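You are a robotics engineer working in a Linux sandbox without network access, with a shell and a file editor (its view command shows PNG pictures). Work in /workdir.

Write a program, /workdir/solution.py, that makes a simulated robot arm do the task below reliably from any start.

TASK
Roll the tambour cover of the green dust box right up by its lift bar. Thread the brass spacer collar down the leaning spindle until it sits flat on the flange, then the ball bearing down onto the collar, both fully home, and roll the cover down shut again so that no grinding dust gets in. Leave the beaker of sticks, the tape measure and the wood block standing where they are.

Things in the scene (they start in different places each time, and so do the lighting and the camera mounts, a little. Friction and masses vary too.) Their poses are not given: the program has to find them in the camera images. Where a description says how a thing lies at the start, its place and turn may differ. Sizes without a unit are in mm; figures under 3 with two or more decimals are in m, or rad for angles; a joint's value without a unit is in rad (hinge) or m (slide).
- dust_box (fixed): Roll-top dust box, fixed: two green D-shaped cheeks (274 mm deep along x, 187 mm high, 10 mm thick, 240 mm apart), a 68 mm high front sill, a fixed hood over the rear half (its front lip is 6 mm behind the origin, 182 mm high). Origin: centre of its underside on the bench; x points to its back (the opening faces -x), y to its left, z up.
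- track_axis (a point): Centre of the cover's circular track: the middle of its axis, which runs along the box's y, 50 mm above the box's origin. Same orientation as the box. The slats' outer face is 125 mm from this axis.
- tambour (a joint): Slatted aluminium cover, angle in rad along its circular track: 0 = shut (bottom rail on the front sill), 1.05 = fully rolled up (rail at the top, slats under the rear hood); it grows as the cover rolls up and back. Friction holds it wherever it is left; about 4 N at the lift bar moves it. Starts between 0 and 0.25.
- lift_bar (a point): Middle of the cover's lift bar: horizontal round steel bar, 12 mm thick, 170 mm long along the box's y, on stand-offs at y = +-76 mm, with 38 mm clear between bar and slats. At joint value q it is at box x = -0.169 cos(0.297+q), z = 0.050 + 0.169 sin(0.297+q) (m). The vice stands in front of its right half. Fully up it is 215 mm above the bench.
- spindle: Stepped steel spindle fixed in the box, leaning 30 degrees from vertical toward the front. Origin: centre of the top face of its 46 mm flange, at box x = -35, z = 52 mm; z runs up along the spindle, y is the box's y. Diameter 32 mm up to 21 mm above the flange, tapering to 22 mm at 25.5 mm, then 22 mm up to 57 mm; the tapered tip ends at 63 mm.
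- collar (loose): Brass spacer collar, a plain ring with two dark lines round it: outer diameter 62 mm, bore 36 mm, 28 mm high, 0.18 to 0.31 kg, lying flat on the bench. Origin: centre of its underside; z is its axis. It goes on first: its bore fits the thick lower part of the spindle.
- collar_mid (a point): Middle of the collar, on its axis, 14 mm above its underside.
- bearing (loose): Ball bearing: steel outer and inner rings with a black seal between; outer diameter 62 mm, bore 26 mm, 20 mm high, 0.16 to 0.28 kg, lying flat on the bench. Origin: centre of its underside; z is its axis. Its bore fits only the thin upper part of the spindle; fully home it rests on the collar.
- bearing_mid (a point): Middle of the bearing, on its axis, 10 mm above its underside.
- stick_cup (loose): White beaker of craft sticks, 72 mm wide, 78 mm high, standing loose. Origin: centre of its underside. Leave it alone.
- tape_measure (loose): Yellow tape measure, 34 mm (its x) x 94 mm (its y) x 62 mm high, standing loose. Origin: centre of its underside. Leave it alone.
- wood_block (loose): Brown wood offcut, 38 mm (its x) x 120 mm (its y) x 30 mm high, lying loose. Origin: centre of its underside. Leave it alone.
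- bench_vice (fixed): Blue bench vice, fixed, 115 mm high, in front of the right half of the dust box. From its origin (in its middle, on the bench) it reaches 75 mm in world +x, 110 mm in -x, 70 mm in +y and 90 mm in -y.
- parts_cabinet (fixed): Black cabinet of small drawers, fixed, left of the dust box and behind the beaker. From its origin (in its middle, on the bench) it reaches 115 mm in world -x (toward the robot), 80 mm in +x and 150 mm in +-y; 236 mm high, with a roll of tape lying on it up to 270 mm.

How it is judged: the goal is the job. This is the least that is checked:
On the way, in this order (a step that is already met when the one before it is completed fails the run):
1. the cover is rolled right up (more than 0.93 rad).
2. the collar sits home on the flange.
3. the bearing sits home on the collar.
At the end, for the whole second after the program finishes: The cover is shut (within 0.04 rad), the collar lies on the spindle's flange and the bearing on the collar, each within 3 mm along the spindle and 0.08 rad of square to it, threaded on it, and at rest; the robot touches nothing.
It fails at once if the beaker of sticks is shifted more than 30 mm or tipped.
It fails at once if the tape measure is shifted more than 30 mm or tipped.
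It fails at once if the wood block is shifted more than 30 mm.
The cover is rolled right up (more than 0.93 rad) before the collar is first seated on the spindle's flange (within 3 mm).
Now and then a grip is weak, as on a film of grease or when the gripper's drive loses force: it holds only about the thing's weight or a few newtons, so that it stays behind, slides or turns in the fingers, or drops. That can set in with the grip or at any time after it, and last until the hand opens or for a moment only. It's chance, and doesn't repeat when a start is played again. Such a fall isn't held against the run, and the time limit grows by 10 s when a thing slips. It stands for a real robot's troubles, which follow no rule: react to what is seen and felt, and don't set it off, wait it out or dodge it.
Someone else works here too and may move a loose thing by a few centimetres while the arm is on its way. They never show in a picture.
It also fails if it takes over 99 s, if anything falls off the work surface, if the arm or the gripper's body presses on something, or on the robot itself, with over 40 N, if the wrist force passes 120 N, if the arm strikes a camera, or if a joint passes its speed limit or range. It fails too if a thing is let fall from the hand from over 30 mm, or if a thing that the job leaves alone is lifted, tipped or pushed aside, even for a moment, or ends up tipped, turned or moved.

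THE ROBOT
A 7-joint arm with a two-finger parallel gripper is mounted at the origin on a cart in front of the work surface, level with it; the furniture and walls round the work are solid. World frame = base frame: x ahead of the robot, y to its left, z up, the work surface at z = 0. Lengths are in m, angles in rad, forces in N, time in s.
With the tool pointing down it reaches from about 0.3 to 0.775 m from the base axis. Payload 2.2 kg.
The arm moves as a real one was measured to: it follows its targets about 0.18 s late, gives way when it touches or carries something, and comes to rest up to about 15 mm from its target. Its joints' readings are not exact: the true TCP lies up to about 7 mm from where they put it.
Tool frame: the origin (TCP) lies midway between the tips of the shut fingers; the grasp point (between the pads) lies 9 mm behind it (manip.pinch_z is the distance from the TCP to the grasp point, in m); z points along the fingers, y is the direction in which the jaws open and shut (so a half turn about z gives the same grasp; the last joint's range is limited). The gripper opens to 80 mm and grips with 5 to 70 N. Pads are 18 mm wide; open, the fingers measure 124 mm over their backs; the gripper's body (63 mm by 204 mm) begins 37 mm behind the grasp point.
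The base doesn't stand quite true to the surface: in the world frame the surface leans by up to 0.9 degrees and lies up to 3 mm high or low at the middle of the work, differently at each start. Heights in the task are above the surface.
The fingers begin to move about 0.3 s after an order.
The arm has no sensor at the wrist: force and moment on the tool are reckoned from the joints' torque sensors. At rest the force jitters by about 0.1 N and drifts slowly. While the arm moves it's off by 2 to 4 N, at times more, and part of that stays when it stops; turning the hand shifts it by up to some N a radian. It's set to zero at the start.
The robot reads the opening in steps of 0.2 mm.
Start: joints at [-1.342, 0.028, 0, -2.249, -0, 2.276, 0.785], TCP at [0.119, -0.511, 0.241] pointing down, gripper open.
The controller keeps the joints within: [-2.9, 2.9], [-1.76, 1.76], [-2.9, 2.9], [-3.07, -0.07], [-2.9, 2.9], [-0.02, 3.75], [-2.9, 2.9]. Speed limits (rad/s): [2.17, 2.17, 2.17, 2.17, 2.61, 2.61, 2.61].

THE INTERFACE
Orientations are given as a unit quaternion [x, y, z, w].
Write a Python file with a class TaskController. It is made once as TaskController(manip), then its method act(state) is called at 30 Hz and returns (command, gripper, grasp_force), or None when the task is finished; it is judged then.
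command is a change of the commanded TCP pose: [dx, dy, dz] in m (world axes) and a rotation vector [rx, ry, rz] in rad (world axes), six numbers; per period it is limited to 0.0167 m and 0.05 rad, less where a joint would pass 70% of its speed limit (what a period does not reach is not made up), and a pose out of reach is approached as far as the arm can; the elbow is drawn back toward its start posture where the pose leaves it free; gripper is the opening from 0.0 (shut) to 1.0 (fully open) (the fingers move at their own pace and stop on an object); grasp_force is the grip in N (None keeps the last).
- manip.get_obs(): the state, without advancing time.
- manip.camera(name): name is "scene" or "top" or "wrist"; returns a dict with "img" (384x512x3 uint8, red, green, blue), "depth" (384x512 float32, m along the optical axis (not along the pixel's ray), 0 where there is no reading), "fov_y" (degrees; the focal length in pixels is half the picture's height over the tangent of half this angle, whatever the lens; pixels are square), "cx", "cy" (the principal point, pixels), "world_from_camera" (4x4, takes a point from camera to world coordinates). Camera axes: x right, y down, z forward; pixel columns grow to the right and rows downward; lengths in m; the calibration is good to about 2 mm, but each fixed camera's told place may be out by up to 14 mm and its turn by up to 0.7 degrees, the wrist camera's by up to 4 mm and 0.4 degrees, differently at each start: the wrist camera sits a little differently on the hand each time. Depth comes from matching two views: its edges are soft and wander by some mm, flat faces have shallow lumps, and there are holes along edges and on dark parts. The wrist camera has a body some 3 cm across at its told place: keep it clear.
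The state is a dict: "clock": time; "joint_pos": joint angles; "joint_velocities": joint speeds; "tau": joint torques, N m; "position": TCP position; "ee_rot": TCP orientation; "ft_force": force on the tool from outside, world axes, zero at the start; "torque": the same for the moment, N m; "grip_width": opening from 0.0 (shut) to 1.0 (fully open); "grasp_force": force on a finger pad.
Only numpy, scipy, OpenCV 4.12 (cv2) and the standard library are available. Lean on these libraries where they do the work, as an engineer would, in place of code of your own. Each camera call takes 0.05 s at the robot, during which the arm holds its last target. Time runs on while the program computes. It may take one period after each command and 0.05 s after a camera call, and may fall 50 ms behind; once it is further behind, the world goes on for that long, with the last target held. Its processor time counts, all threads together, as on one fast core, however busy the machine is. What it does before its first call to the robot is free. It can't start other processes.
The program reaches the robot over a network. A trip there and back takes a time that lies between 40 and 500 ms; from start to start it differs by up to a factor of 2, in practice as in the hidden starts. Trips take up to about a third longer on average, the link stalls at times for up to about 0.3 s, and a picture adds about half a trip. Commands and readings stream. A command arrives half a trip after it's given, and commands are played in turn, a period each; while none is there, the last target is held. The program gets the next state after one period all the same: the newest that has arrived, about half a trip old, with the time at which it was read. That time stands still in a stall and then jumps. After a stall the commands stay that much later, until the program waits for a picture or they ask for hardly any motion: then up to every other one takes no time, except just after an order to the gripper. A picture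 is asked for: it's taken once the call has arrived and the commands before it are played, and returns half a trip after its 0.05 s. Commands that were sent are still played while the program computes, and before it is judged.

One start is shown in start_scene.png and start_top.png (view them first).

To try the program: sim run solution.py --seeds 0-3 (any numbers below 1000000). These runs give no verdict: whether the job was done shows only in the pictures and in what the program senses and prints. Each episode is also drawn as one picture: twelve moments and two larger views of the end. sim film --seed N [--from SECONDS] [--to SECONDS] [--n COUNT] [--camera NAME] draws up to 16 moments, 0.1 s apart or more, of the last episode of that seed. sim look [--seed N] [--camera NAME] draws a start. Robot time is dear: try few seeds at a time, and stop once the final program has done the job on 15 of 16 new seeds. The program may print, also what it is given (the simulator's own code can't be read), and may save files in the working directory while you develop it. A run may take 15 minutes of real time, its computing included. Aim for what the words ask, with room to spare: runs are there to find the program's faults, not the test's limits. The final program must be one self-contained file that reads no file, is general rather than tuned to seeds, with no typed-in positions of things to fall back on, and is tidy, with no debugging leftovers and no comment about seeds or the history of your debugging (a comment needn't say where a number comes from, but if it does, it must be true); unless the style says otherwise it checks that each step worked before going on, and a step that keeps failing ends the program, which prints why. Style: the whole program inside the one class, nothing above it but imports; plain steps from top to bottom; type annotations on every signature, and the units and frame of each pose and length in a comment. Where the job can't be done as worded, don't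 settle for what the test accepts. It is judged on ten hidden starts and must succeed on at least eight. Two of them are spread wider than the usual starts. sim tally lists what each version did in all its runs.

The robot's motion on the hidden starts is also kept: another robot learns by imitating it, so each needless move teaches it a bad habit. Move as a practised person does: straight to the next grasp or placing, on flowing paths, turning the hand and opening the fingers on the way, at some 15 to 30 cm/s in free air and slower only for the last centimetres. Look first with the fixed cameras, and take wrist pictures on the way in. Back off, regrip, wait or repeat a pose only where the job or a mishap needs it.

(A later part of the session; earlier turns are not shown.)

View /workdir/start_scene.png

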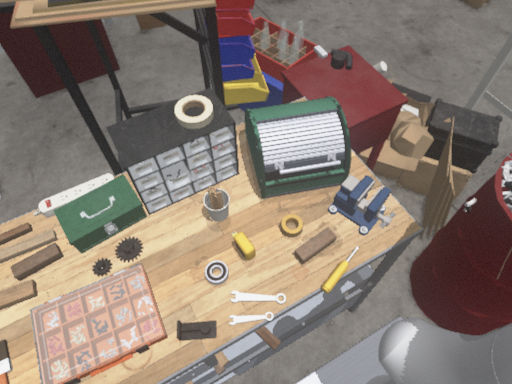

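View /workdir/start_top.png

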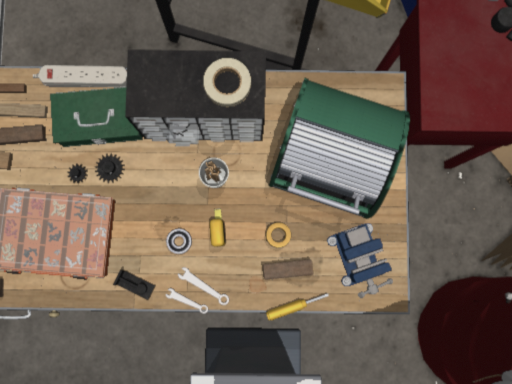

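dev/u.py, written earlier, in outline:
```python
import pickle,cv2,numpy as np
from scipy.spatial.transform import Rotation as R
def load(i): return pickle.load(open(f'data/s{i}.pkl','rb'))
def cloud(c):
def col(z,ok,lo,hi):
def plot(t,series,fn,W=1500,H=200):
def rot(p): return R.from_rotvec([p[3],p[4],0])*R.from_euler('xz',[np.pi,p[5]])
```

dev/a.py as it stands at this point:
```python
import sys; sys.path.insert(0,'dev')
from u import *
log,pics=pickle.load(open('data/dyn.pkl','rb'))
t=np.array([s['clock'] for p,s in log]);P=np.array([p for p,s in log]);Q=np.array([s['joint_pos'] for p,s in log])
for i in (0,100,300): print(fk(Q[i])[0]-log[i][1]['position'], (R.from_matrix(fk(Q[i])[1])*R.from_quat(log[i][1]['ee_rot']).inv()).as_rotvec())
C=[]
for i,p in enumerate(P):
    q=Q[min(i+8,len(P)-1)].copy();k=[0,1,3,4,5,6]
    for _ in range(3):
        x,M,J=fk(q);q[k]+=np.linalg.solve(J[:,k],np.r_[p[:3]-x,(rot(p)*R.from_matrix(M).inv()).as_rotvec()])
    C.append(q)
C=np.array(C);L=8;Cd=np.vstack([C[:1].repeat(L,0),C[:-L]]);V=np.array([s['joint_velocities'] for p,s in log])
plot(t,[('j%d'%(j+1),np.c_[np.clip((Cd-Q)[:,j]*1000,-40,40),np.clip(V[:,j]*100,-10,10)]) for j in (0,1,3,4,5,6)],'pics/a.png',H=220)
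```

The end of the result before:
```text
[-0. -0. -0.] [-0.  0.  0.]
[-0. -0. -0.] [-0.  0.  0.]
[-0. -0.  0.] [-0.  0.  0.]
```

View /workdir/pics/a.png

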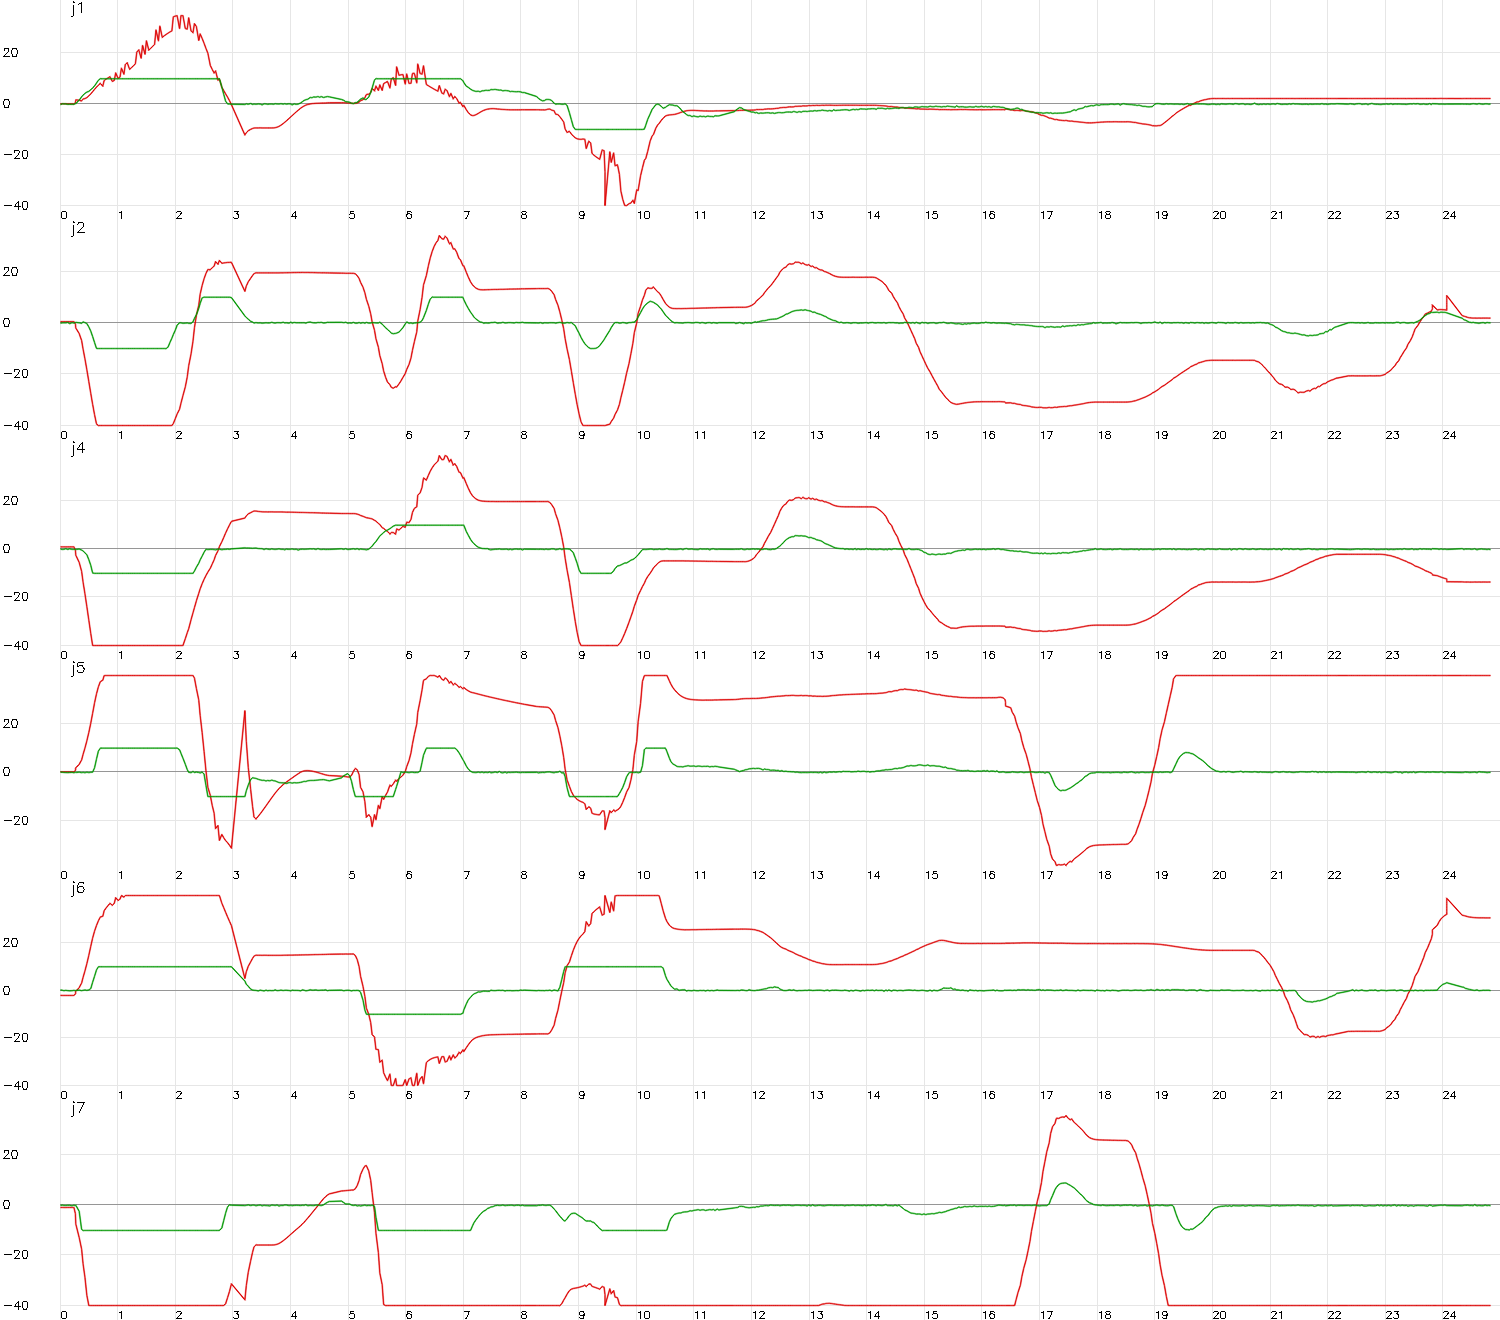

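```bash
cd /workdir; cat > solution.py <<'E'
from collections import deque
from typing import Any, Callable, Generator, NamedTuple, Optional

import cv2
import numpy as np
from scipy.optimize import least_squares
from scipy.signal import convolve
from scipy.spatial.transform import Rotation


class TaskController:
    """Opens the dust box, threads the collar and the bearing on its spindle, shuts the box."""

    class Ring(NamedTuple):
        name: str
        bore: float
        height: float
        seat: float
        grip: float
        brass: bool

    class View(NamedTuple):
        points: np.ndarray
        valid: np.ndarray
        hsv: np.ndarray
        projection: np.ndarray
        camera: np.ndarray

    Order = tuple[np.ndarray, float, float]
    Steps = Generator[Order, None, Any]

    COLLAR = Ring("collar", 0.018, 0.028, 0.0, 0.0185, True)
    BEARING = Ring("bearing", 0.013, 0.020, 0.028, 0.006, False)
    RING_RADIUS = 0.031
    AXIS_HEIGHT = 0.050
    BAR_RADIUS = 0.169
    BAR_PHASE = 0.297
    UP, SHUT = 1.05, 0.0
    FLANGE = np.array([-0.035, 0.0, 0.002])
    LEAN = np.radians(30.0)
    SPINDLE_LENGTH = 0.063
    SPINDLE_PROFILE = np.array([[0.023, 0], [0.016, 0], [0.016, 0.021], [0.011, 0.0255],
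                                [0.011, 0.057], [0.007, 0.063], [0, 0.063]])
    PERIOD = 1 / 30
    SPAN = 0.080
    FAST = 0.27
    TURN = 1.1

    def __init__(self, manip: Any) -> None:
        cv2.setNumThreads(1)
        self._manip = manip
        self._state: dict = {}
        self._goal = np.zeros(6)
        self._sent = np.zeros(6)
        self._trim = np.zeros(6)
        self._error = np.zeros(6)
        self._trail: deque = deque(maxlen=30)
        self._last_clock = -1.0
        self._opening = 1.0
        self._force = 30.0
        self._mount = np.eye(4)
        self._mount_error = np.zeros(3)
        self._box = np.zeros(4)
        self._cover = 0.0
        self._flange = np.zeros(3)
        self._clutter = np.zeros((0, 3))
        self._places: dict = {}
        self._steps = self._job()

    def act(self, state: dict) -> Optional[Order]:
        self._state = state
        try:
            return next(self._steps, None)
        except RuntimeError as reason:
            print(f"Stopped: {reason}")
            return None

    # ---- job
    def _job(self) -> Steps:
        self._survey()
        yield from self._roll_cover(self.UP, [])
        out = [self._backed(self._goal, 0.05)]
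        for ring in (self.COLLAR, self.BEARING):
            yield from self._pick(ring, out)
            yield from self._thread(ring)
            out = [self._backed(self._goal, 0.15 - ring.seat)]
        over = self._bar_pose(self._cover, 0.0, 0.2)
        over[:3] = self._from_box(np.array([-0.11, 0, 0.21]))
        over[5] = (over[5] + out[0][5]) / 2
        yield from self._roll_cover(self.SHUT, out + [over])
        yield from self._move([self._backed(self._goal, 0.07)], 0.2)

    def _survey(self) -> None:
        self._goal = self._pose()
        self._sent = self._goal.copy()
        self._calibrate_wrist()
        views = [self._levelled(self._look(name))[0] for name in ("top", "scene")]
        boxes = [self._find_box(view) for view in views]
        self._box = np.mean(boxes, axis=0)
        shifts = [np.append(self._box[:2] - box[:2], 0.0) for box in boxes]
        angles = [self._cover_angle(view.points[view.valid], box) for view, box in zip(views, boxes)]
        self._cover = float(np.mean([a for a in angles if a is not None]))
        self._clutter = self._thinned(np.vstack([view.points[view.valid] + shift for view, shift in zip(views, shifts)]))
        for ring in (self.COLLAR, self.BEARING):
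            for view, shift in zip(views, shifts):
                place = self._find_ring(view, ring, np.array([0.5, 0.0]), np.array([0.3, 0.55]), 0.0025)
                if place is not None:
                    self._places[ring.name] = place + shift
                    break

    def _roll_cover(self, end: float, way: list) -> Steps:
        side, low_tilt = self._plan_bar_grip()

        def at(angle: float) -> np.ndarray:
            return self._bar_pose(angle, side, np.interp(angle, [self.SHUT, self.UP], [low_tilt, 0.15]))

        yield from self._move(way + [self._backed(at(self._cover), 0.07)], self.FAST, late_opening=0.5)
        self._refit_box(self._look("wrist"))
        yield from self._move([at(self._cover)], 0.12, blend=0.5)
        yield from self._settle(0.004)
        width = yield from self._grip(30.0)
        sense = np.sign(end - self._cover)
        arc = [at(a) for a in np.linspace(self._cover, end, 12)[1:]] + [at(end + sense * 0.11)]
        yield from self._move(arc, [0.15] * 11 + [0.05], blend=0.5, free=False)
        yield from self._rest()
        self._cover = end
        yield from self._release(0.5)

    def _pick(self, ring: Ring, way: list) -> Steps:
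        place = self._places[ring.name]
        yaw = self._plan_ring_grip(place, ring)
        hover = np.array([place[0], place[1], ring.height + 0.065, 0, 0, yaw])
        via = hover.copy()
        via[2] = 0.17
        yield from self._move(way + [via, hover], self.FAST, late_opening=1.0)
        view, plane = self._levelled(self._look("wrist"))
        place = self._find_ring(view, ring, place[:2], np.array([0.12, 0.12]), 0.0015)
        if place is None:
            raise RuntimeError("no ring")
        place, _, _ = self._fit_ring(view.points[view.valid], ring, place, np.array([0, 0, 1.0]))
        place[2] += plane @ [place[0], place[1], 1.0]
        grasp = np.array([place[0], place[1], place[2] + ring.grip, 0, 0, yaw])
        yield from self._move([self._backed(grasp, 0.03), grasp], [0.13, 0.06], blend=0.5)
        yield from self._settle(0.003)
        width = yield from self._grip(60.0)

    def _thread(self, ring: Ring) -> Steps:
        axis = self._spindle_axis()
        self._flange = self._from_box(self.FLANGE)
        gate = self._leaning(self._flange + axis * (0.15 + ring.grip), self.LEAN, np.pi)
        via = self._goal.copy()
        via[2] = 0.18
        yield from self._move([via, gate], self.FAST)
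        view = self._look("wrist")
        tool = view.camera @ np.linalg.inv(self._mount)
        points = view.points[view.valid]
        local = (points - tool[:3, 3]) @ tool[:3, :3]
        held, up, _ = self._fit_ring(local[np.abs(local[:, 1]) < 0.028], ring, np.array([0, 0, ring.grip]), np.array([0, 0, -1.0]))
        self._fit_spindle(points)

        def at(height: float) -> np.ndarray:
            return np.r_[self._flange + axis * height - self._rotation(gate).apply(held), gate[3:]]

        yield from self._move([at(0.11), at(0.08), at(0.06)], [0.15, 0.1, 0.04], blend=0.5)
        yield from self._move([at(ring.seat - 0.008)], 0.05, blend=0.3, free=False)
        yield from self._rest()
        yield from self._release(1.0)
        view = self._look("wrist")
        self._fit_ring(view.points[view.valid], ring, self._flange + axis * ring.seat, axis)

    # ---- planning
    def _plan_bar_grip(self) -> tuple[float, float]:
        local = self._to_box(self._clutter, self._box)
        near = self._clutter[(np.hypot(local[:, 0], local[:, 2]) > 0.19) & (local[:, 0] < -0.15) & (local[:, 0] > -0.4) & (np.abs(local[:, 1]) < 0.2)]
        options = [(side, tilt) for side in (-0.04, -0.02, 0.0, 0.02, 0.04) for tilt in (0.3, 0.4, 0.5, 0.6, 0.7)]
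        return max(options, key=lambda o: min(self._clearance(self._bar_pose(self.SHUT, *o), near), 0.03) + 0.01 * o[1] - 0.05 * abs(o[0]))

    def _plan_ring_grip(self, place: np.ndarray, ring: Ring) -> float:
        reach = np.linalg.norm(self._clutter[:, :2] - place[:2], axis=1)
        near = self._clutter[(reach > 0.045) & (reach < 0.16)]
        yaws = np.arctan2(place[1], place[0]) + np.radians(np.arange(20, 201, 10))
        return max(yaws, key=lambda yaw: min(self._clearance(np.array([place[0], place[1], ring.grip, 0, 0, yaw]), near), 0.028) - 0.004 * abs(yaw - self._box[3] - np.pi))

    HAND = np.array([[[-0.010, -0.056, -0.02], [0.010, 0.056, 0.0]],
                     [[-0.011, -0.063, -0.046], [0.011, 0.063, -0.02]],
                     [[-0.032, -0.103, -0.13], [0.032, 0.103, -0.046]],
                     [[0.0, -0.02, -0.13], [0.097, 0.025, -0.074]],
                     [[-0.06, -0.06, -0.3], [0.06, 0.06, -0.13]]])

    def _clearance(self, pose: np.ndarray, points: np.ndarray) -> float:
        local = ((points - pose[:3]) @ self._rotation(pose).as_matrix())[:, None]
        gap = np.maximum(self.HAND[:, 0] - local, local - self.HAND[:, 1])
        return float((np.linalg.norm(np.maximum(gap, 0), axis=2) + np.minimum(gap.max(axis=2), 0)).min(initial=1.0))

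    # ---- seeing
    def _look(self, name: str) -> View:
        shot = self._manip.camera(name)
        depth, camera = shot["depth"], np.array(shot["world_from_camera"])
        rows, cols = depth.shape
        focal = rows / 2 / np.tan(np.radians(shot["fov_y"]) / 2)
        lens = np.array([[focal, 0, shot["cx"]], [0, focal, shot["cy"]], [0, 0, 1]])
        turn, eye = camera[:3, :3], camera[:3, 3]
        if name == "wrist":
            eye = eye - turn @ self._mount[:3, :3].T @ self._mount_error
        scaled = cv2.merge([depth * np.arange(cols, dtype=np.float32), depth * np.arange(rows, dtype=np.float32)[:, None], depth])
        points = cv2.transform(scaled, np.column_stack([turn @ np.linalg.inv(lens), eye]))
        projection = lens @ np.column_stack([turn.T, -turn.T @ eye])
        return self.View(points, depth > 0, cv2.cvtColor(shot["img"], cv2.COLOR_RGB2HSV), projection, camera)

    def _calibrate_wrist(self) -> None:
        view = self._look("wrist")
        tool = np.eye(4)
        tool[:3, :3], tool[:3, 3] = self._rotation(self._goal).as_matrix(), self._goal[:3]
        self._mount = np.linalg.inv(tool) @ view.camera
        points = (view.points[view.valid] - tool[:3, 3]) @ tool[:3, :3]
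        points = points[np.linalg.norm(points, axis=1) < 0.07]
        error = np.zeros(3)
        for _ in range(4):
            x, y, z = (points - error).T
            out = np.abs(y) - self.SPAN / 2
            flank = (np.abs(x - 0.0087) < 0.005) & (np.abs(out - 0.006) < 0.003) & (np.abs(z + 0.012) < 0.004)
            face = (np.abs(x) < 0.005) & (np.abs(out) < 0.005) & (np.abs(z + 0.011) < 0.004)
            step = (np.abs(x) < 0.005) & (np.abs(out - 0.004) < 0.002) & (np.abs(z + 0.018) < 0.006)
            if min(flank.sum(), step.sum(), (face & (y > 0)).sum(), (face & (y < 0)).sum()) < 10:
                break
            error += [np.median(x[flank]) - 0.0087, (np.median(y[face & (y > 0)]) + np.median(y[face & (y < 0)])) / 2, np.median(z[step]) + 0.018]
        self._mount_error = error

    def _levelled(self, view: View) -> tuple[View, np.ndarray]:
        points = view.points[::4, ::4][view.valid[::4, ::4]].astype(float)
        points = points[(np.abs(points[:, 2]) < 0.04) & (np.hypot(points[:, 0], points[:, 1]) < 0.85) & (points[:, 0] > 0.25)]
        basis = np.column_stack([points[:, :2], np.ones(len(points))])
        plane = np.array([0, 0, np.median(points[:, 2])])
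        for band in (0.012, 0.007, 0.004, 0.003):
            flat = np.abs(points[:, 2] - basis @ plane) < band
            plane = np.linalg.lstsq(basis[flat], points[flat, 2], rcond=None)[0]
        shear = np.eye(4)
        shear[2, [0, 1, 3]] = -plane
        return view._replace(points=cv2.transform(view.points, shear[:3]), projection=view.projection @ np.linalg.inv(shear)), plane

    @staticmethod
    def _thinned(points: np.ndarray) -> np.ndarray:
        points = points[(points[:, 2] > 0.012) & (points[:, 2] < 0.29)]
        points = points[(points[:, 0] > 0.22) & (np.hypot(points[:, 0], points[:, 1]) < 0.9)]
        cells = np.round(points / 0.006).astype(np.int64) @ [1 << 20, 1 << 10, 1]
        return points[np.unique(cells, return_index=True)[1]]

    def _find_box(self, view: View) -> np.ndarray:
        height = view.points[..., 2]
        green = (cv2.inRange(view.hsv, (55, 60, 15), (95, 255, 255)) > 0) & view.valid
        hood = (green & (height > 0.15) & (height < 0.2)).astype(np.uint8)
        hood = cv2.morphologyEx(cv2.medianBlur(hood, 3), cv2.MORPH_OPEN, np.ones((5, 5)))
        count, labels, stats, _ = cv2.connectedComponentsWithStats(hood)
        if count < 2:
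            raise RuntimeError("the dust box is not in view")
        spots = view.points[(labels == 1 + stats[1:, cv2.CC_STAT_AREA].argmax()) & view.valid][:, :2]
        centre = spots.mean(axis=0)
        back = np.linalg.eigh(np.cov(spots.T))[1][:, 0]
        back *= np.sign(back @ centre)
        box = np.array([*(centre - 0.035 * back), self.AXIS_HEIGHT, np.arctan2(back[1], back[0])])
        points = view.points[view.valid & (height > 0.1) & (height < 0.2)]
        paint = view.points[green & (height > 0.12) & (height < 0.2)]
        for band in (0.04, 0.012):
            box = self._fit_drum(points, box, band)
            local = self._to_box(paint, box)
            sides = local[(np.abs(local[:, 1]) < 0.19) & (np.abs(local[:, 0]) < 0.14), 1]
            box[:2] += np.percentile(sides, [2, 98]).mean() * np.array([-np.sin(box[3]), np.cos(box[3])])
        return box

    def _fit_drum(self, points: np.ndarray, box: np.ndarray, band: float) -> np.ndarray:
        def off_drum(local: np.ndarray) -> np.ndarray:
            return np.hypot(local[:, 0], local[:, 2]) - np.interp(local[:, 0], [0.002, 0.01], [0.1245, 0.132])

        def moved(step: np.ndarray) -> np.ndarray:
            return box + [step[0] * np.cos(box[3]), step[0] * np.sin(box[3]), step[1], step[2]]

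        local = self._to_box(points, box)
        points = points[(np.abs(off_drum(local)) < band) & (np.abs(local[:, 1]) < 0.1) & (local[:, 2] > 0.065)]
        points = points[::len(points) // 1200 + 1]
        fit = least_squares(lambda step: off_drum(self._to_box(points, moved(step))), np.zeros(3), loss="soft_l1", f_scale=0.002, max_nfev=15, ftol=1e-4)
        return moved(fit.x)

    def _bar_points(self, points: np.ndarray, box: np.ndarray) -> np.ndarray:
        local = self._to_box(points, box)
        angle = np.arctan2(local[:, 2], -local[:, 0]) - self.BAR_PHASE
        radius = np.hypot(local[:, 0], local[:, 2])
        return local[(np.abs(local[:, 1]) < 0.055) & (np.abs(radius - self.BAR_RADIUS) < 0.02) & (angle > -0.1) & (angle < 1.2)]

    def _cover_angle(self, points: np.ndarray, box: np.ndarray) -> Optional[float]:
        bar = self._bar_points(points, box)
        if len(bar) < 20:
            return None
        return float(np.median(np.arctan2(bar[:, 2] - 0.004, -bar[:, 0])) - self.BAR_PHASE)

    def _refit_box(self, view: View) -> None:
        points = view.points[::2, ::2][view.valid[::2, ::2]]
        tool = view.camera @ np.linalg.inv(self._mount)
        points = points[(points - tool[:3, 3]) @ tool[:3, 2] > 0.015]
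        if self._cover < 0.5:
            self._box = self._fit_drum(points, self._box, 0.022)
            self._box = self._fit_drum(points, self._box, 0.005)
        bar = self._bar_points(points, self._box)[:, [0, 2]]
        eye = self._to_box(view.camera[:3, 3], self._box)[[0, 2]]
        seen = np.median(bar, axis=0)
        guess = seen + 0.005 * (seen - eye) / np.linalg.norm(seen - eye)
        fit = least_squares(lambda c: np.linalg.norm(bar - c, axis=1) - 0.006, guess, loss="cauchy", f_scale=0.001, max_nfev=15)
        self._cover = float(np.arctan2(fit.x[1], -fit.x[0]) - self.BAR_PHASE)
        slack = fit.x * (1 - self.BAR_RADIUS / np.linalg.norm(fit.x))
        self._box[:3] = self._from_box(np.array([slack[0], 0, slack[1]]))

    def _find_ring(self, view: View, ring: Ring, centre: np.ndarray, half: np.ndarray, cell: float) -> Optional[np.ndarray]:
        corner = centre - half
        grid = np.array([[cell, 0, corner[0]], [0, cell, corner[1]], [0, 0, ring.height], [0, 0, 1]])
        size = tuple(int(n) for n in 2 * half / cell)

        def from_above(image: np.ndarray) -> np.ndarray:
            return cv2.warpPerspective(image.astype(np.float32), view.projection @ grid, size, flags=cv2.INTER_NEAREST | cv2.WARP_INVERSE_MAP)

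        height, valid, saturation = (from_above(i) for i in (view.points[..., 2], view.valid, view.hsv[..., 1]))
        hue = from_above(view.hsv[..., 0])
        span = np.arange(-int(0.045 / cell), int(0.045 / cell) + 1) * cell
        radius = np.hypot(*np.meshgrid(span, span))

        def share(mask: np.ndarray, inner: float, outer: float) -> np.ndarray:
            band = ((radius >= inner) & (radius <= outer)).astype(np.float32)
            return cv2.filter2D(mask.astype(np.float32), -1, band / band.sum())

        level = np.where(valid > 0, np.clip(1.3 - np.abs(height / ring.height - 1) * 1.6, 0, 1), 0.4)
        yellow = (saturation > 80) & (hue > 8) & (hue < 45)
        face = (ring.bore + 0.002, self.RING_RADIUS - 0.002)
        score = share(level * (yellow == ring.brass), *face) - 0.5 * share(level, 0, ring.bore - 0.004) - share(level, 0.036, 0.043)
        _, best, _, spot = cv2.minMaxLoc(score)
        self._dbg = score, cell
        return np.append(corner + cell * np.array(spot), 0.0) if best > 0.35 else None

    @staticmethod
    def _off_profile(points: np.ndarray, origin: np.ndarray, axis: np.ndarray, profile: np.ndarray) -> np.ndarray:
        offset = points - origin
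        along = offset @ axis
        flat = np.linalg.norm(offset - np.outer(along, axis), axis=1) + 1j * along
        corners = profile @ [1, 1j]
        start, edge = corners[:-1, None], np.diff(corners)[:, None]
        return np.abs(flat - start - np.clip(((flat - start) / edge).real, 0, 1) * edge).min(axis=0)

    def _fit_ring(self, points: np.ndarray, ring: Ring, origin: np.ndarray, axis: np.ndarray) -> tuple[np.ndarray, np.ndarray, float]:
        profile = np.array([[ring.bore, 0.003], [ring.bore, ring.height], [self.RING_RADIUS, ring.height], [self.RING_RADIUS, 0.003]])
        offset = points - origin
        points = points[(np.linalg.norm(offset - axis * ring.height / 2, axis=1) < 0.042) & (offset @ axis > 0.004)]
        points = points[::len(points) // 700 + 1]
        across = np.linalg.svd(axis[None])[2][1:]

        def tipped(step: np.ndarray) -> np.ndarray:
            up = axis + step[3:] @ across / self.RING_RADIUS
            return up / np.linalg.norm(up)

        step = np.zeros(5)
        for scale in (0.003, 0.0007):
            fit = least_squares(lambda s: self._off_profile(points, origin + s[:3], tipped(s), profile), step, loss="soft_l1", f_scale=scale, max_nfev=12, ftol=1e-3, x_scale=0.003)
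            step = fit.x
        return origin + step[:3], tipped(step), float(np.mean(fit.fun < 0.0015))

    def _fit_spindle(self, points: np.ndarray) -> float:
        axis = self._spindle_axis()
        for band in (0.018, 0.004):
            offset = points - self._flange
            near = points[(np.linalg.norm(offset - axis * 0.035, axis=1) < 0.055) & (offset @ axis > band - 0.008)]
            near = near[self._off_profile(near, self._flange, axis, self.SPINDLE_PROFILE) < band]
            near = near[::len(near) // 700 + 1]
            fit = least_squares(lambda s: self._off_profile(near, self._flange + s, axis, self.SPINDLE_PROFILE), np.zeros(3), loss="soft_l1", f_scale=band / 8, max_nfev=15, ftol=1e-3, x_scale=0.003)
            self._flange = self._flange + fit.x
        return float(np.mean(fit.fun < 0.0015))

    # ---- frames
    @staticmethod
    def _to_box(points: np.ndarray, box: np.ndarray) -> np.ndarray:
        return (points - box[:3]) @ Rotation.from_rotvec([0, 0, box[3]]).as_matrix()

    def _from_box(self, point: np.ndarray) -> np.ndarray:
        return self._box[:3] + Rotation.from_rotvec([0, 0, self._box[3]]).apply(point)

    def _spindle_axis(self) -> np.ndarray:
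        return self._from_box(np.array([-np.sin(self.LEAN), 0, np.cos(self.LEAN)])) - self._box[:3]

    def _leaning(self, position: np.ndarray, tilt: float, turn: float) -> np.ndarray:
        yaw = self._box[3]
        return np.array([*position, tilt * np.sin(yaw), -tilt * np.cos(yaw), yaw + turn])

    def _bar_pose(self, angle: float, side: float, tilt: float) -> np.ndarray:
        phase = angle + self.BAR_PHASE
        bar = self._from_box(np.array([-self.BAR_RADIUS * np.cos(phase), side, self.BAR_RADIUS * np.sin(phase)]))
        return self._backed(self._leaning(bar, tilt, np.pi / 2), -0.011)

    def _backed(self, pose: np.ndarray, distance: float) -> np.ndarray:
        return np.r_[pose[:3] - self._rotation(pose).apply([0, 0, distance]), pose[3:]]

    @staticmethod
    def _rotation(pose: np.ndarray) -> Rotation:
        return Rotation.from_rotvec([pose[3], pose[4], 0]) * Rotation.from_euler("xz", [np.pi, pose[5]])

    def _pose(self) -> np.ndarray:
        hand = Rotation.from_quat(self._state["ee_rot"])
        tilt = Rotation.align_vectors([hand.apply([0, 0, 1])], [[0, 0, -1]])[0]
        ahead = (tilt.inv() * hand).apply([1, 0, 0])
        yaw = np.unwrap([self._goal[5], np.arctan2(ahead[1], ahead[0])])[1]
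        return np.r_[self._state["position"], tilt.as_rotvec()[:2], yaw]

    # ---- moving
    def _order(self, goal: np.ndarray, free: bool = True) -> Order:
        clock = self._state["clock"]
        self._goal = goal
        self._trail.append((max(clock, self._trail[-1][0] + self.PERIOD) if self._trail else clock, *goal))
        if free and clock > self._last_clock:
            trail = np.array(self._trail)
            due = np.column_stack([np.interp(clock - np.linspace(0.24, 0.4, 30), trail[:, 0], c) for c in trail[:, 1:].T]) - self._pose()
            error = np.concatenate([part[np.linalg.norm(part, axis=1).argmin()] for part in (due[:, :3], due[:, 3:])])
            limit = np.repeat([0.008, 0.03], 3)
            self._error += 0.4 * (np.clip(error, -limit, limit) - self._error)
            self._trim = np.clip(self._trim + 2.5 * self.PERIOD * self._error, -3 * limit, 3 * limit)
        self._last_clock = clock
        target = goal + self._trim + 0.5 * self._error
        turn = self._rotation(target) * self._rotation(self._sent).inv()
        command = np.r_[target[:3] - self._sent[:3], turn.as_rotvec()]
        self._sent = target
        return command, self._opening, self._force

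    def _move(self, poses: list, speed: Any, blend: float = 0.7, free: bool = True, late_opening: Optional[float] = None) -> Steps:
        knots = np.array([self._goal, *poses])
        legs = np.diff(knots, axis=0)
        spans = np.maximum(np.linalg.norm(legs[:, :3], axis=1) / speed, np.linalg.norm(legs[:, 3:], axis=1) / self.TURN)
        times = np.r_[0, np.cumsum(spans)]
        window = np.hanning(round(blend / self.PERIOD) + 2)[1:-1, None]
        ticks = np.arange(2 - len(window), times[-1] / self.PERIOD + len(window)) * self.PERIOD
        path = convolve(np.column_stack([np.interp(ticks, times, c) for c in knots.T]), window / window.sum(), "valid", "direct")
        for left, pose in zip(range(len(path), 0, -1), path):
            if late_opening is not None and left * self.PERIOD < 1.3:
                self._opening = late_opening
            yield self._order(pose, free)

    def _settle(self, tolerance: float) -> Steps:
        for _ in range(40):
            if np.linalg.norm(self._state["position"] - self._goal[:3]) < tolerance:
                return
            yield self._order(self._goal)

    def _rest(self) -> Steps:
        for _ in range(8):
            yield self._order(self._goal, False)

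    def _grip(self, force: float) -> Steps:
        self._opening, self._force = 0.0, force
        start, widths = self._state["grip_width"], {}
        for _ in range(60):
            yield self._order(self._goal, self._state["grip_width"] > start - 0.05)
            widths[self._state["clock"]] = self._state["grip_width"]
            recent = list(widths.values())[-3:]
            if recent[0] < start - 0.05 and np.ptp(recent) < 0.004:
                break
        return self._state["grip_width"] * self.SPAN

    def _release(self, opening: float) -> Steps:
        self._opening = opening
        here = self._pose()
        self._trim, self._error = self._sent - here, np.zeros(6)
        for _ in range(60):
            self._trim *= 0.8
            yield self._order(here, False)
            if self._state["grip_width"] > opening - 0.1:
                break
E
cat > dev/off.py <<'E'
import sys,time; sys.path[:0]=['dev','.']
from u import *
from solution import TaskController as TC
class M:
    pinch_z=.0088
    def __init__(s,d): s.d=d
    def camera(s,n): return s.d[n]
if __name__=='__main__':
  E=[]
  for i in range(12):
    d=load(i);c=TC(M(d));c._state=d['state'];t=time.process_time();c._survey();t=time.process_time()-t
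    E.append(c._mount_error)
    print(i,'t%.2f'%t,'mnt',c._mount_error*1000,'box',c._box,'q %.3f'%c._cover,len(c._clutter))
    for n in('top','scene'):
        v=c._levelled(c._look(n))[0];b=c._find_box(v);o=f'    {n:5} {b-c._box} q {c._cover_angle(v.points[v.valid],b):.3f}'
        for r in(c.COLLAR,c.BEARING):
            p=c._find_ring(v,r,np.array([.5,0]),np.array([.3,.55]),.0025);s=c._dbg[0].copy();_,m,_,l=cv2.minMaxLoc(s);cv2.circle(s,l,12,-1,-1)
            o+=f' | {None if p is None else p[:2]+(c._box-b)[:2]} {m:.2f} {s.max():.2f}'
        print(o)
    L=c._to_box(c._clutter,c._box);k=(L[:,0]<-.2)&(c._clutter[:,0]<.62)&(abs(c._clutter[:,1])<.3)
    print('    bar',c._plan_bar_grip(),[round(np.degrees(c._plan_ring_grip(c._places[r.name],r))) for r in(c.COLLAR,c.BEARING) if r.name in c._places],'tall',c._clutter[k,2].max())
  print(np.mean(E,0),np.std(E,0))
E
python3 dev/off.py
```

```text
0 t0.52 mnt [-1.4353  2.0883 -0.8213] box [ 0.7075 -0.181   0.0506 -0.3271] q 0.117 25948
    top   [0.0101 0.0009 0.0015 0.0005] q 0.074 | [0.6199 0.2616] 0.76 0.24 | [0.5099 0.1566] 0.74 0.26
    scene [-0.0101 -0.0009 -0.0015 -0.0005] q 0.161 | [0.6201 0.2609] 0.85 0.33 | [0.5101 0.1559] 0.91 0.29
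    bar (-0.02, 0.7) [163, 157] tall 0.12123820185661316
1 t0.45 mnt [-1.2931 -2.1614  0.1009] box [ 0.7094 -0.1387  0.0501 -0.0894] q -0.019 25216
    top   [-0.0083  0.0069  0.0008 -0.007 ] q -0.060 | [0.4808 0.1656] 0.66 0.17 | [0.5183 0.2781] 0.76 0.21
    scene [ 0.0083 -0.0069 -0.0008  0.007 ] q 0.022 | [0.4767 0.1669] 0.94 0.28 | [0.5142 0.2744] 0.90 0.30
    bar (0.0, 0.7) [179, 118] tall 0.12141445279121399
2 t0.44 mnt [-2.5277  1.1323  0.9954] box [ 0.7016 -0.1748  0.0496 -0.2835] q 0.046 25250
    top   [ 0.0067 -0.0053 -0.0002  0.006 ] q 0.008 | [0.5458 0.1353] 0.74 0.33 | [0.5308 0.2378] 0.69 0.31
    scene [-0.0067  0.0053  0.0002 -0.006 ] q 0.084 | [0.5367 0.1372] 0.89 0.23 | [0.5267 0.2372] 0.88 0.27
    bar (0.0, 0.7) [144, 134] tall 0.12055594474077225
3 t0.45 mnt [ 0.9759  0.8428 -0.9811] box [ 0.6957 -0.1883  0.0507 -0.1873] q -0.064 25827
    top   [-0.0018 -0.008   0.0006 -0.0141] q -0.107 | [0.6143 0.1705] 0.68 0.31 | [0.5043 0.0455] 0.72 0.31
    scene [ 0.0018  0.008  -0.0006  0.0141] q -0.021 | [0.6132 0.172 ] 0.90 0.21 | [0.5057 0.042 ] 0.90 0.29
    bar (0.0, 0.7) [146, 145] tall 0.12023453414440155
4 t0.43 mnt [1.1413 0.6703 3.8175] box [ 0.7133 -0.1674  0.0501 -0.2957] q 0.059 25896
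    top   [-0.0024 -0.0007  0.0007 -0.0007] q 0.031 | [0.5199 0.2257] 0.77 0.40 | [0.4824 0.1157] 0.75 0.26
    scene [ 0.0024  0.0007 -0.0007  0.0007] q 0.087 | [0.5101 0.2193] 0.86 0.29 | [0.4751 0.1093] 0.88 0.25
    bar (0.0, 0.7) [163, 133] tall 0.1241900697350502
5 t0.44 mnt [3.0086 1.5606 2.7698] box [ 0.719  -0.1586  0.0506 -0.2555] q -0.070 26005
    top   [-0.0051 -0.0008  0.0004 -0.0165] q -0.112 | [0.4776 0.2508] 0.82 0.36 | [0.5801 0.1058] 0.75 0.25
    scene [ 0.0051  0.0008 -0.0004  0.0165] q -0.029 | [0.4674 0.2442] 0.93 0.28 | [0.5749 0.1067] 0.88 0.24
    bar (0.0, 0.7) [108, 190] tall 0.12059323489665985
6 t0.43 mnt [ 0.853   1.8963 -2.4562] box [ 0.7127 -0.1766  0.0503 -0.2345] q 0.174 25450
    top   [-0.0042 -0.0064  0.0008 -0.0021] q 0.134 | [0.4517 0.0164] 0.82 0.32 | [0.5267 0.1439] 0.78 0.24
    scene [ 0.0042  0.0064 -0.0008  0.0021] q 0.215 | [0.4508 0.0211] 0.90 0.17 | [0.5233 0.1461] 0.85 0.29
    bar (0.0, 0.7) [162, 175] tall 0.12207304686307907
7 t0.46 mnt [ 0.8959 -0.7664 -0.5238] box [ 0.7061 -0.1508  0.0507 -0.2794] q -0.020 25591
    top   [ 0.0073 -0.0039  0.0006  0.0001] q -0.058 | [ 0.4227 -0.0886] 0.79 0.35 | [0.4827 0.2289] 0.73 0.34
    scene [-0.0073  0.0039 -0.0006 -0.0001] q 0.018 | [ 0.4148 -0.0889] 0.86 0.26 | [0.4848 0.2261] 0.89 0.30
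    bar (0.0, 0.7) [118, 85] tall 0.12138839066028595
8 t0.46 mnt [-0.5288 -0.926  -0.0018] box [ 0.7083 -0.1522  0.0503 -0.1333] q 0.142 25683
    top   [-0.0065 -0.0034  0.      0.0001] q 0.113 | [0.504  0.1559] 0.82 0.33 | [0.569  0.0684] 0.80 0.32
    scene [ 0.0065  0.0034 -0.     -0.0001] q 0.172 | [0.501  0.1566] 0.89 0.27 | [0.571  0.0641] 0.88 0.28
    bar (0.0, 0.7) [177, 167] tall 0.11960690468549728
9 t0.45 mnt [ 0.4325  2.2575 -0.381 ] box [ 0.7218 -0.1742  0.0483 -0.1407] q 0.089 25822
    top   [ 0.0097 -0.0016  0.0001 -0.0063] q 0.051 | [0.4828 0.1141] 0.77 0.37 | [0.4878 0.2191] 0.70 0.45
    scene [-0.0097  0.0016 -0.0001  0.0063] q 0.127 | [0.4772 0.1159] 0.89 0.27 | [0.4847 0.2184] 0.90 0.29
    bar (0.02, 0.4) [153, 124] tall 0.1216929480433464
10 t0.44 mnt [-1.9493 -1.8856  2.3464] box [ 0.7206 -0.1827  0.049  -0.2746] q 0.033 25246
    top   [-0.0008 -0.0005 -0.0003  0.0121] q -0.015 | [0.4958 0.238 ] 0.76 0.29 | [0.4258 0.0055] 0.70 0.33
    scene [ 0.0008  0.0005  0.0003 -0.0121] q 0.080 | [0.4942 0.242 ] 0.93 0.29 | [0.4242 0.0045] 0.88 0.26
    bar (0.0, 0.5) [216, 201] tall 0.12317188084125519
11 t0.43 mnt [-2.5635  1.4261  1.5234] box [ 0.6836 -0.1725  0.0505 -0.3073] q -0.052 25982
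    top   [-0.0048  0.0016 -0.0001  0.0064] q -0.085 | [0.6473 0.1209] 0.74 0.32 | [ 0.4523 -0.0691] 0.70 0.25
    scene [ 0.0048 -0.0016  0.0001 -0.0064] q -0.019 | [0.6427 0.1191] 0.82 0.27 | [ 0.4502 -0.0684] 0.81 0.26
    bar (0.0, 0.7) [171, 161] tall 0.12089439481496811
[-0.0002  0.0005  0.0005] [0.0017 0.0015 0.0017]
```

```bash
cd /workdir; sed -i 's/if best > 0.35/if best > 0.5/' solution.py; cat > dev/hook.py <<'E'

import pickle as _pk, time as _tm, inspect as _in
np.set_printoptions(precision=4, suppress=True, linewidth=200)
_Base = TaskController
class _Cam:
    def __init__(s, m, o): s.m, s.o, s.pinch_z = m, o, m.pinch_z
    def get_obs(s): return s.m.get_obs()
    def camera(s, n):
        c = s.m.camera(n); s.o.pics.append((n, s.o._state['clock'], c)); return c
def _f(a):
    if isinstance(a, np.ndarray): return str(a) if a.size < 8 else '_'
    if hasattr(a, '_fields'): return getattr(a, 'name', '_')
    if isinstance(a, (float, np.floating)): return '%.4f' % a
    if isinstance(a, tuple): return '(' + ', '.join(map(_f, a)) + ')'
    if isinstance(a, list) or callable(a): return '_'
    return str(a)
class TaskController(_Base):
    def __init__(s, m):
        s.pics, s.log, s.ev = [], [], []
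        super().__init__(_Cam(m, s))
    def act(s, st):
        try: o = super().act(st)
        except Exception:
            import traceback; print(traceback.format_exc()); o = None
        s.log.append((st, s._goal.copy(), s._sent.copy(), s._opening))
        if len(s.log) == 1:
            s.fn = 'data/r_%d.pkl' % (_tm.time() * 1e6); print(s.fn); s.f = open(s.fn, 'wb'); s.k = [0, 0, 0]
        if o is None or len(s.log) % 5 == 0:
            _pk.dump((s.log[s.k[0]:], s.pics[s.k[1]:], s.ev[s.k[2]:]), s.f); s.f.flush(); s.k = [len(s.log), len(s.pics), len(s.ev)]
        return o
def _wrap(n):
    f = getattr(_Base, n)
    def note(s, a, r):
        x = {'_refit_box': (s._box.copy(), s._cover), '_survey': (s._box.copy(), s._cover, s._mount_error), '_fit_spindle': s._flange}.get(n, '')
        s.ev.append((s._state['clock'], n, ' '.join(map(_f, a)) + ' -> ' + _f(r) + ' ' + _f(x), dict(box=s._box.copy(), flange=s._flange.copy(), mount=s._mount, me=s._mount_error, npic=len(s.pics))))
    def g(s, *a, **k):
        r = yield from f(s, *a, **k); note(s, a, r); return r
    def h(s, *a, **k):
        r = f(s, *a, **k); note(s, a, r); return r
    setattr(TaskController, n, g if _in.isgeneratorfunction(f) else h)
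for _n in '_survey _refit_box _find_ring _fit_ring _fit_spindle _plan_bar_grip _plan_ring_grip _grip _release _settle _pick _thread _roll_cover _carry _slide _set_down _seat_gap _cover_seen _held_ring _install _search _press_home _push _bar_centre _take _ring_on_spindle'.split():
    if hasattr(_Base, _n): _wrap(_n)
E
cat >> dev/u.py <<'E'
def run(i):
    f=open(f'data/run{i}.pkl','rb');o=[],[],[]
    while True:
        try: x=pickle.load(f)
        except Exception: return o
        for a,b in zip(o,x): a+=b
E
cat > dev/go.sh <<'E'
cd /workdir; cat solution.py dev/hook.py $2 > dev/dbg.py; sim run dev/dbg.py --seeds $1 > log.txt 2>&1; cat log.txt >> alllog.txt
awk '/^seed [0-9]+:/{s=$2;gsub(":","",s)} /data\/r_/{print "mv",$1,"data/run"s".pkl"}' log.txt | sh; grep -v -E "data/r_|printed:" log.txt | sed 's/(forces smoothed.*limit)//'
E
cat > dev/show.py <<'E'
import sys; sys.path.insert(0,'dev')
from u import *
log,pics,ev=run(sys.argv[1])
lo,hi=(float(sys.argv[2]),float(sys.argv[3])) if len(sys.argv)>2 else (0,200)
for e in ev:
    if lo<=e[0]<=hi: print('%.2f'%e[0],e[1],e[2])
log=[l for l in log if lo<=l[0]['clock']<=hi]
g=lambda k:np.array([l[0][k] for l in log]);t=g('clock');M=g('position');G=np.array([l[1] for l in log]);S=np.array([l[2] for l in log])
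fs=[e for e in ev if e[1]=='_fit_spindle' and e[0]<hi];x=(fs[-1] if fs else ev[-1])[3]
A=(R.from_euler('z',x['box'][3])*R.from_euler('y',-np.pi/6)).as_matrix()
L=(M-x['flange'])@A*1000;LG=(G[:,:3]-x['flange'])@A*1000
sp=np.r_[0,0,np.linalg.norm(M[4:]-M[:-4],axis=1)/np.maximum(t[4:]-t[:-4],.03),0,0]
E=np.degrees([(R.from_quat(l[0]['ee_rot'])*rot(l[1]).inv()).as_rotvec()@A for l in log])
plot(t,[('speed',sp),('spindle xy (meas r,g; goal b,y)',np.clip(np.c_[L[:,:2],LG[:,:2]],-12,12)),('spindle z',np.clip(np.c_[L[:,2],LG[:,2]],0,170)),('sent-meas (sp)',np.clip((S[:,:3]-M)@A*1000,-35,35)),('rot err',np.clip(E,-5,5)),('force (sp)',g('ft_force')@A),('grip mm, N',np.c_[g('grip_width')*80,g('grasp_force')])],'pics/a.png',H=190)
E
bash dev/go.sh 0; python3 dev/show.py 0
```

View /workdir/pics/a.png

```text
seed 0: ran (49.31 s, 0.12 s of it while the program computed)
  peaks : {'wrist_N': 36.18, 'joint_speed': 0.71}
seed 0 drawn, picture: /workdir/pics/film_14_0.png
1 run
0.00 _find_ring _ collar [0.5 0. ] [0.3  0.55] 0.0025 -> [0.6275 0.2625 0.    ] 
0.00 _find_ring _ bearing [0.5 0. ] [0.3  0.55] 0.0025 -> [0.52   0.1575 0.    ] 
0.00 _survey  -> None ([ 0.7078 -0.1817  0.0511 -0.3185], 0.1202, [-0.0015  0.0022 -0.0008])
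0.00 _plan_bar_grip  -> (-0.0200, 0.7000) 
3.70 _refit_box _ -> None ([ 0.7079 -0.1817  0.0529 -0.3262], 0.2078)
6.20 _settle 0.0040 -> None 
7.04 _grip 30.0000 -> 0.0114 
9.74 _release 0.5000 -> None 
9.74 _roll_cover 1.0500 _ -> None 
9.74 _plan_ring_grip [0.6179 0.2622 0.    ] collar -> 2.8448 
12.62 _find_ring _ collar [0.6179 0.2622] [0.12 0.12] 0.0015 -> [0.6239 0.2637 0.    ] 
12.62 _fit_ring _ collar [0.6239 0.2637 0.    ] [0. 0. 1.] -> ([0.6295 0.262  0.0001], [-0.0019 -0.0005  1.    ], 0.9614) 
15.43 _settle 0.0030 -> None 
16.20 _grip 60.0000 -> 0.0550 
16.20 _pick collar _ -> None 
18.96 _fit_ring _ collar [0.     0.     0.0185] [ 0.  0. -1.] -> ([-0.0038 -0.0008  0.0086], [-0.0607 -0.0045 -0.9981], 0.5573) 
18.96 _fit_spindle _ -> 0.9105 [ 0.6797 -0.1667  0.0588]
23.45 _release 1.0000 -> None 
23.45 _fit_ring _ collar [ 0.6797 -0.1667  0.0588] [-0.4736  0.1602  0.866 ] -> ([ 0.6741 -0.1625  0.0637], [-0.4249 -0.1385  0.8946], 0.8451) 
23.45 _thread collar -> None 
23.45 _plan_ring_grip [0.5104 0.1572 0.    ] bearing -> 2.3931 
26.45 _find_ring _ bearing [0.5104 0.1572] [0.12 0.12] 0.0015 -> [0.5149 0.1557 0.    ] 
26.45 _fit_ring _ bearing [0.5149 0.1557 0.    ] [0. 0. 1.] -> ([ 0.5179  0.1535 -0.0005], [ 0.001  -0.0016  1.    ], 0.9249) 
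29.46 _settle 0.0030 -> None 
31.07 _grip 60.0000 -> 0.0005 
31.07 _pick bearing _ -> None 
33.53 _fit_ring _ bearing [0.    0.    0.006] [ 0.  0. -1.] -> ([ 0.0055 -0.0004 -0.0016], [-0.7149 -0.0018 -0.6992], 0.2489) 
33.53 _fit_spindle _ -> 0.4211 [ 0.6682 -0.1658  0.06  ]
37.98 _release 1.0000 -> None 
37.98 _fit_ring _ bearing [ 0.6549 -0.1613  0.0842] [-0.4736  0.1602  0.866 ] -> ([ 0.6564 -0.1354  0.1091], [-0.7064 -0.5176  0.4827], 0.5316) 
37.98 _thread bearing -> None 
37.98 _plan_bar_grip  -> (-0.0200, 0.7000) 
40.64 _refit_box _ -> None ([ 0.7076 -0.1816  0.0538 -0.3262], 0.9712)
43.22 _settle 0.0040 -> None 
44.09 _grip 30.0000 -> 0.0116 
46.89 _release 0.5000 -> None 
46.89 _roll_cover 0.0000 _ -> None
```

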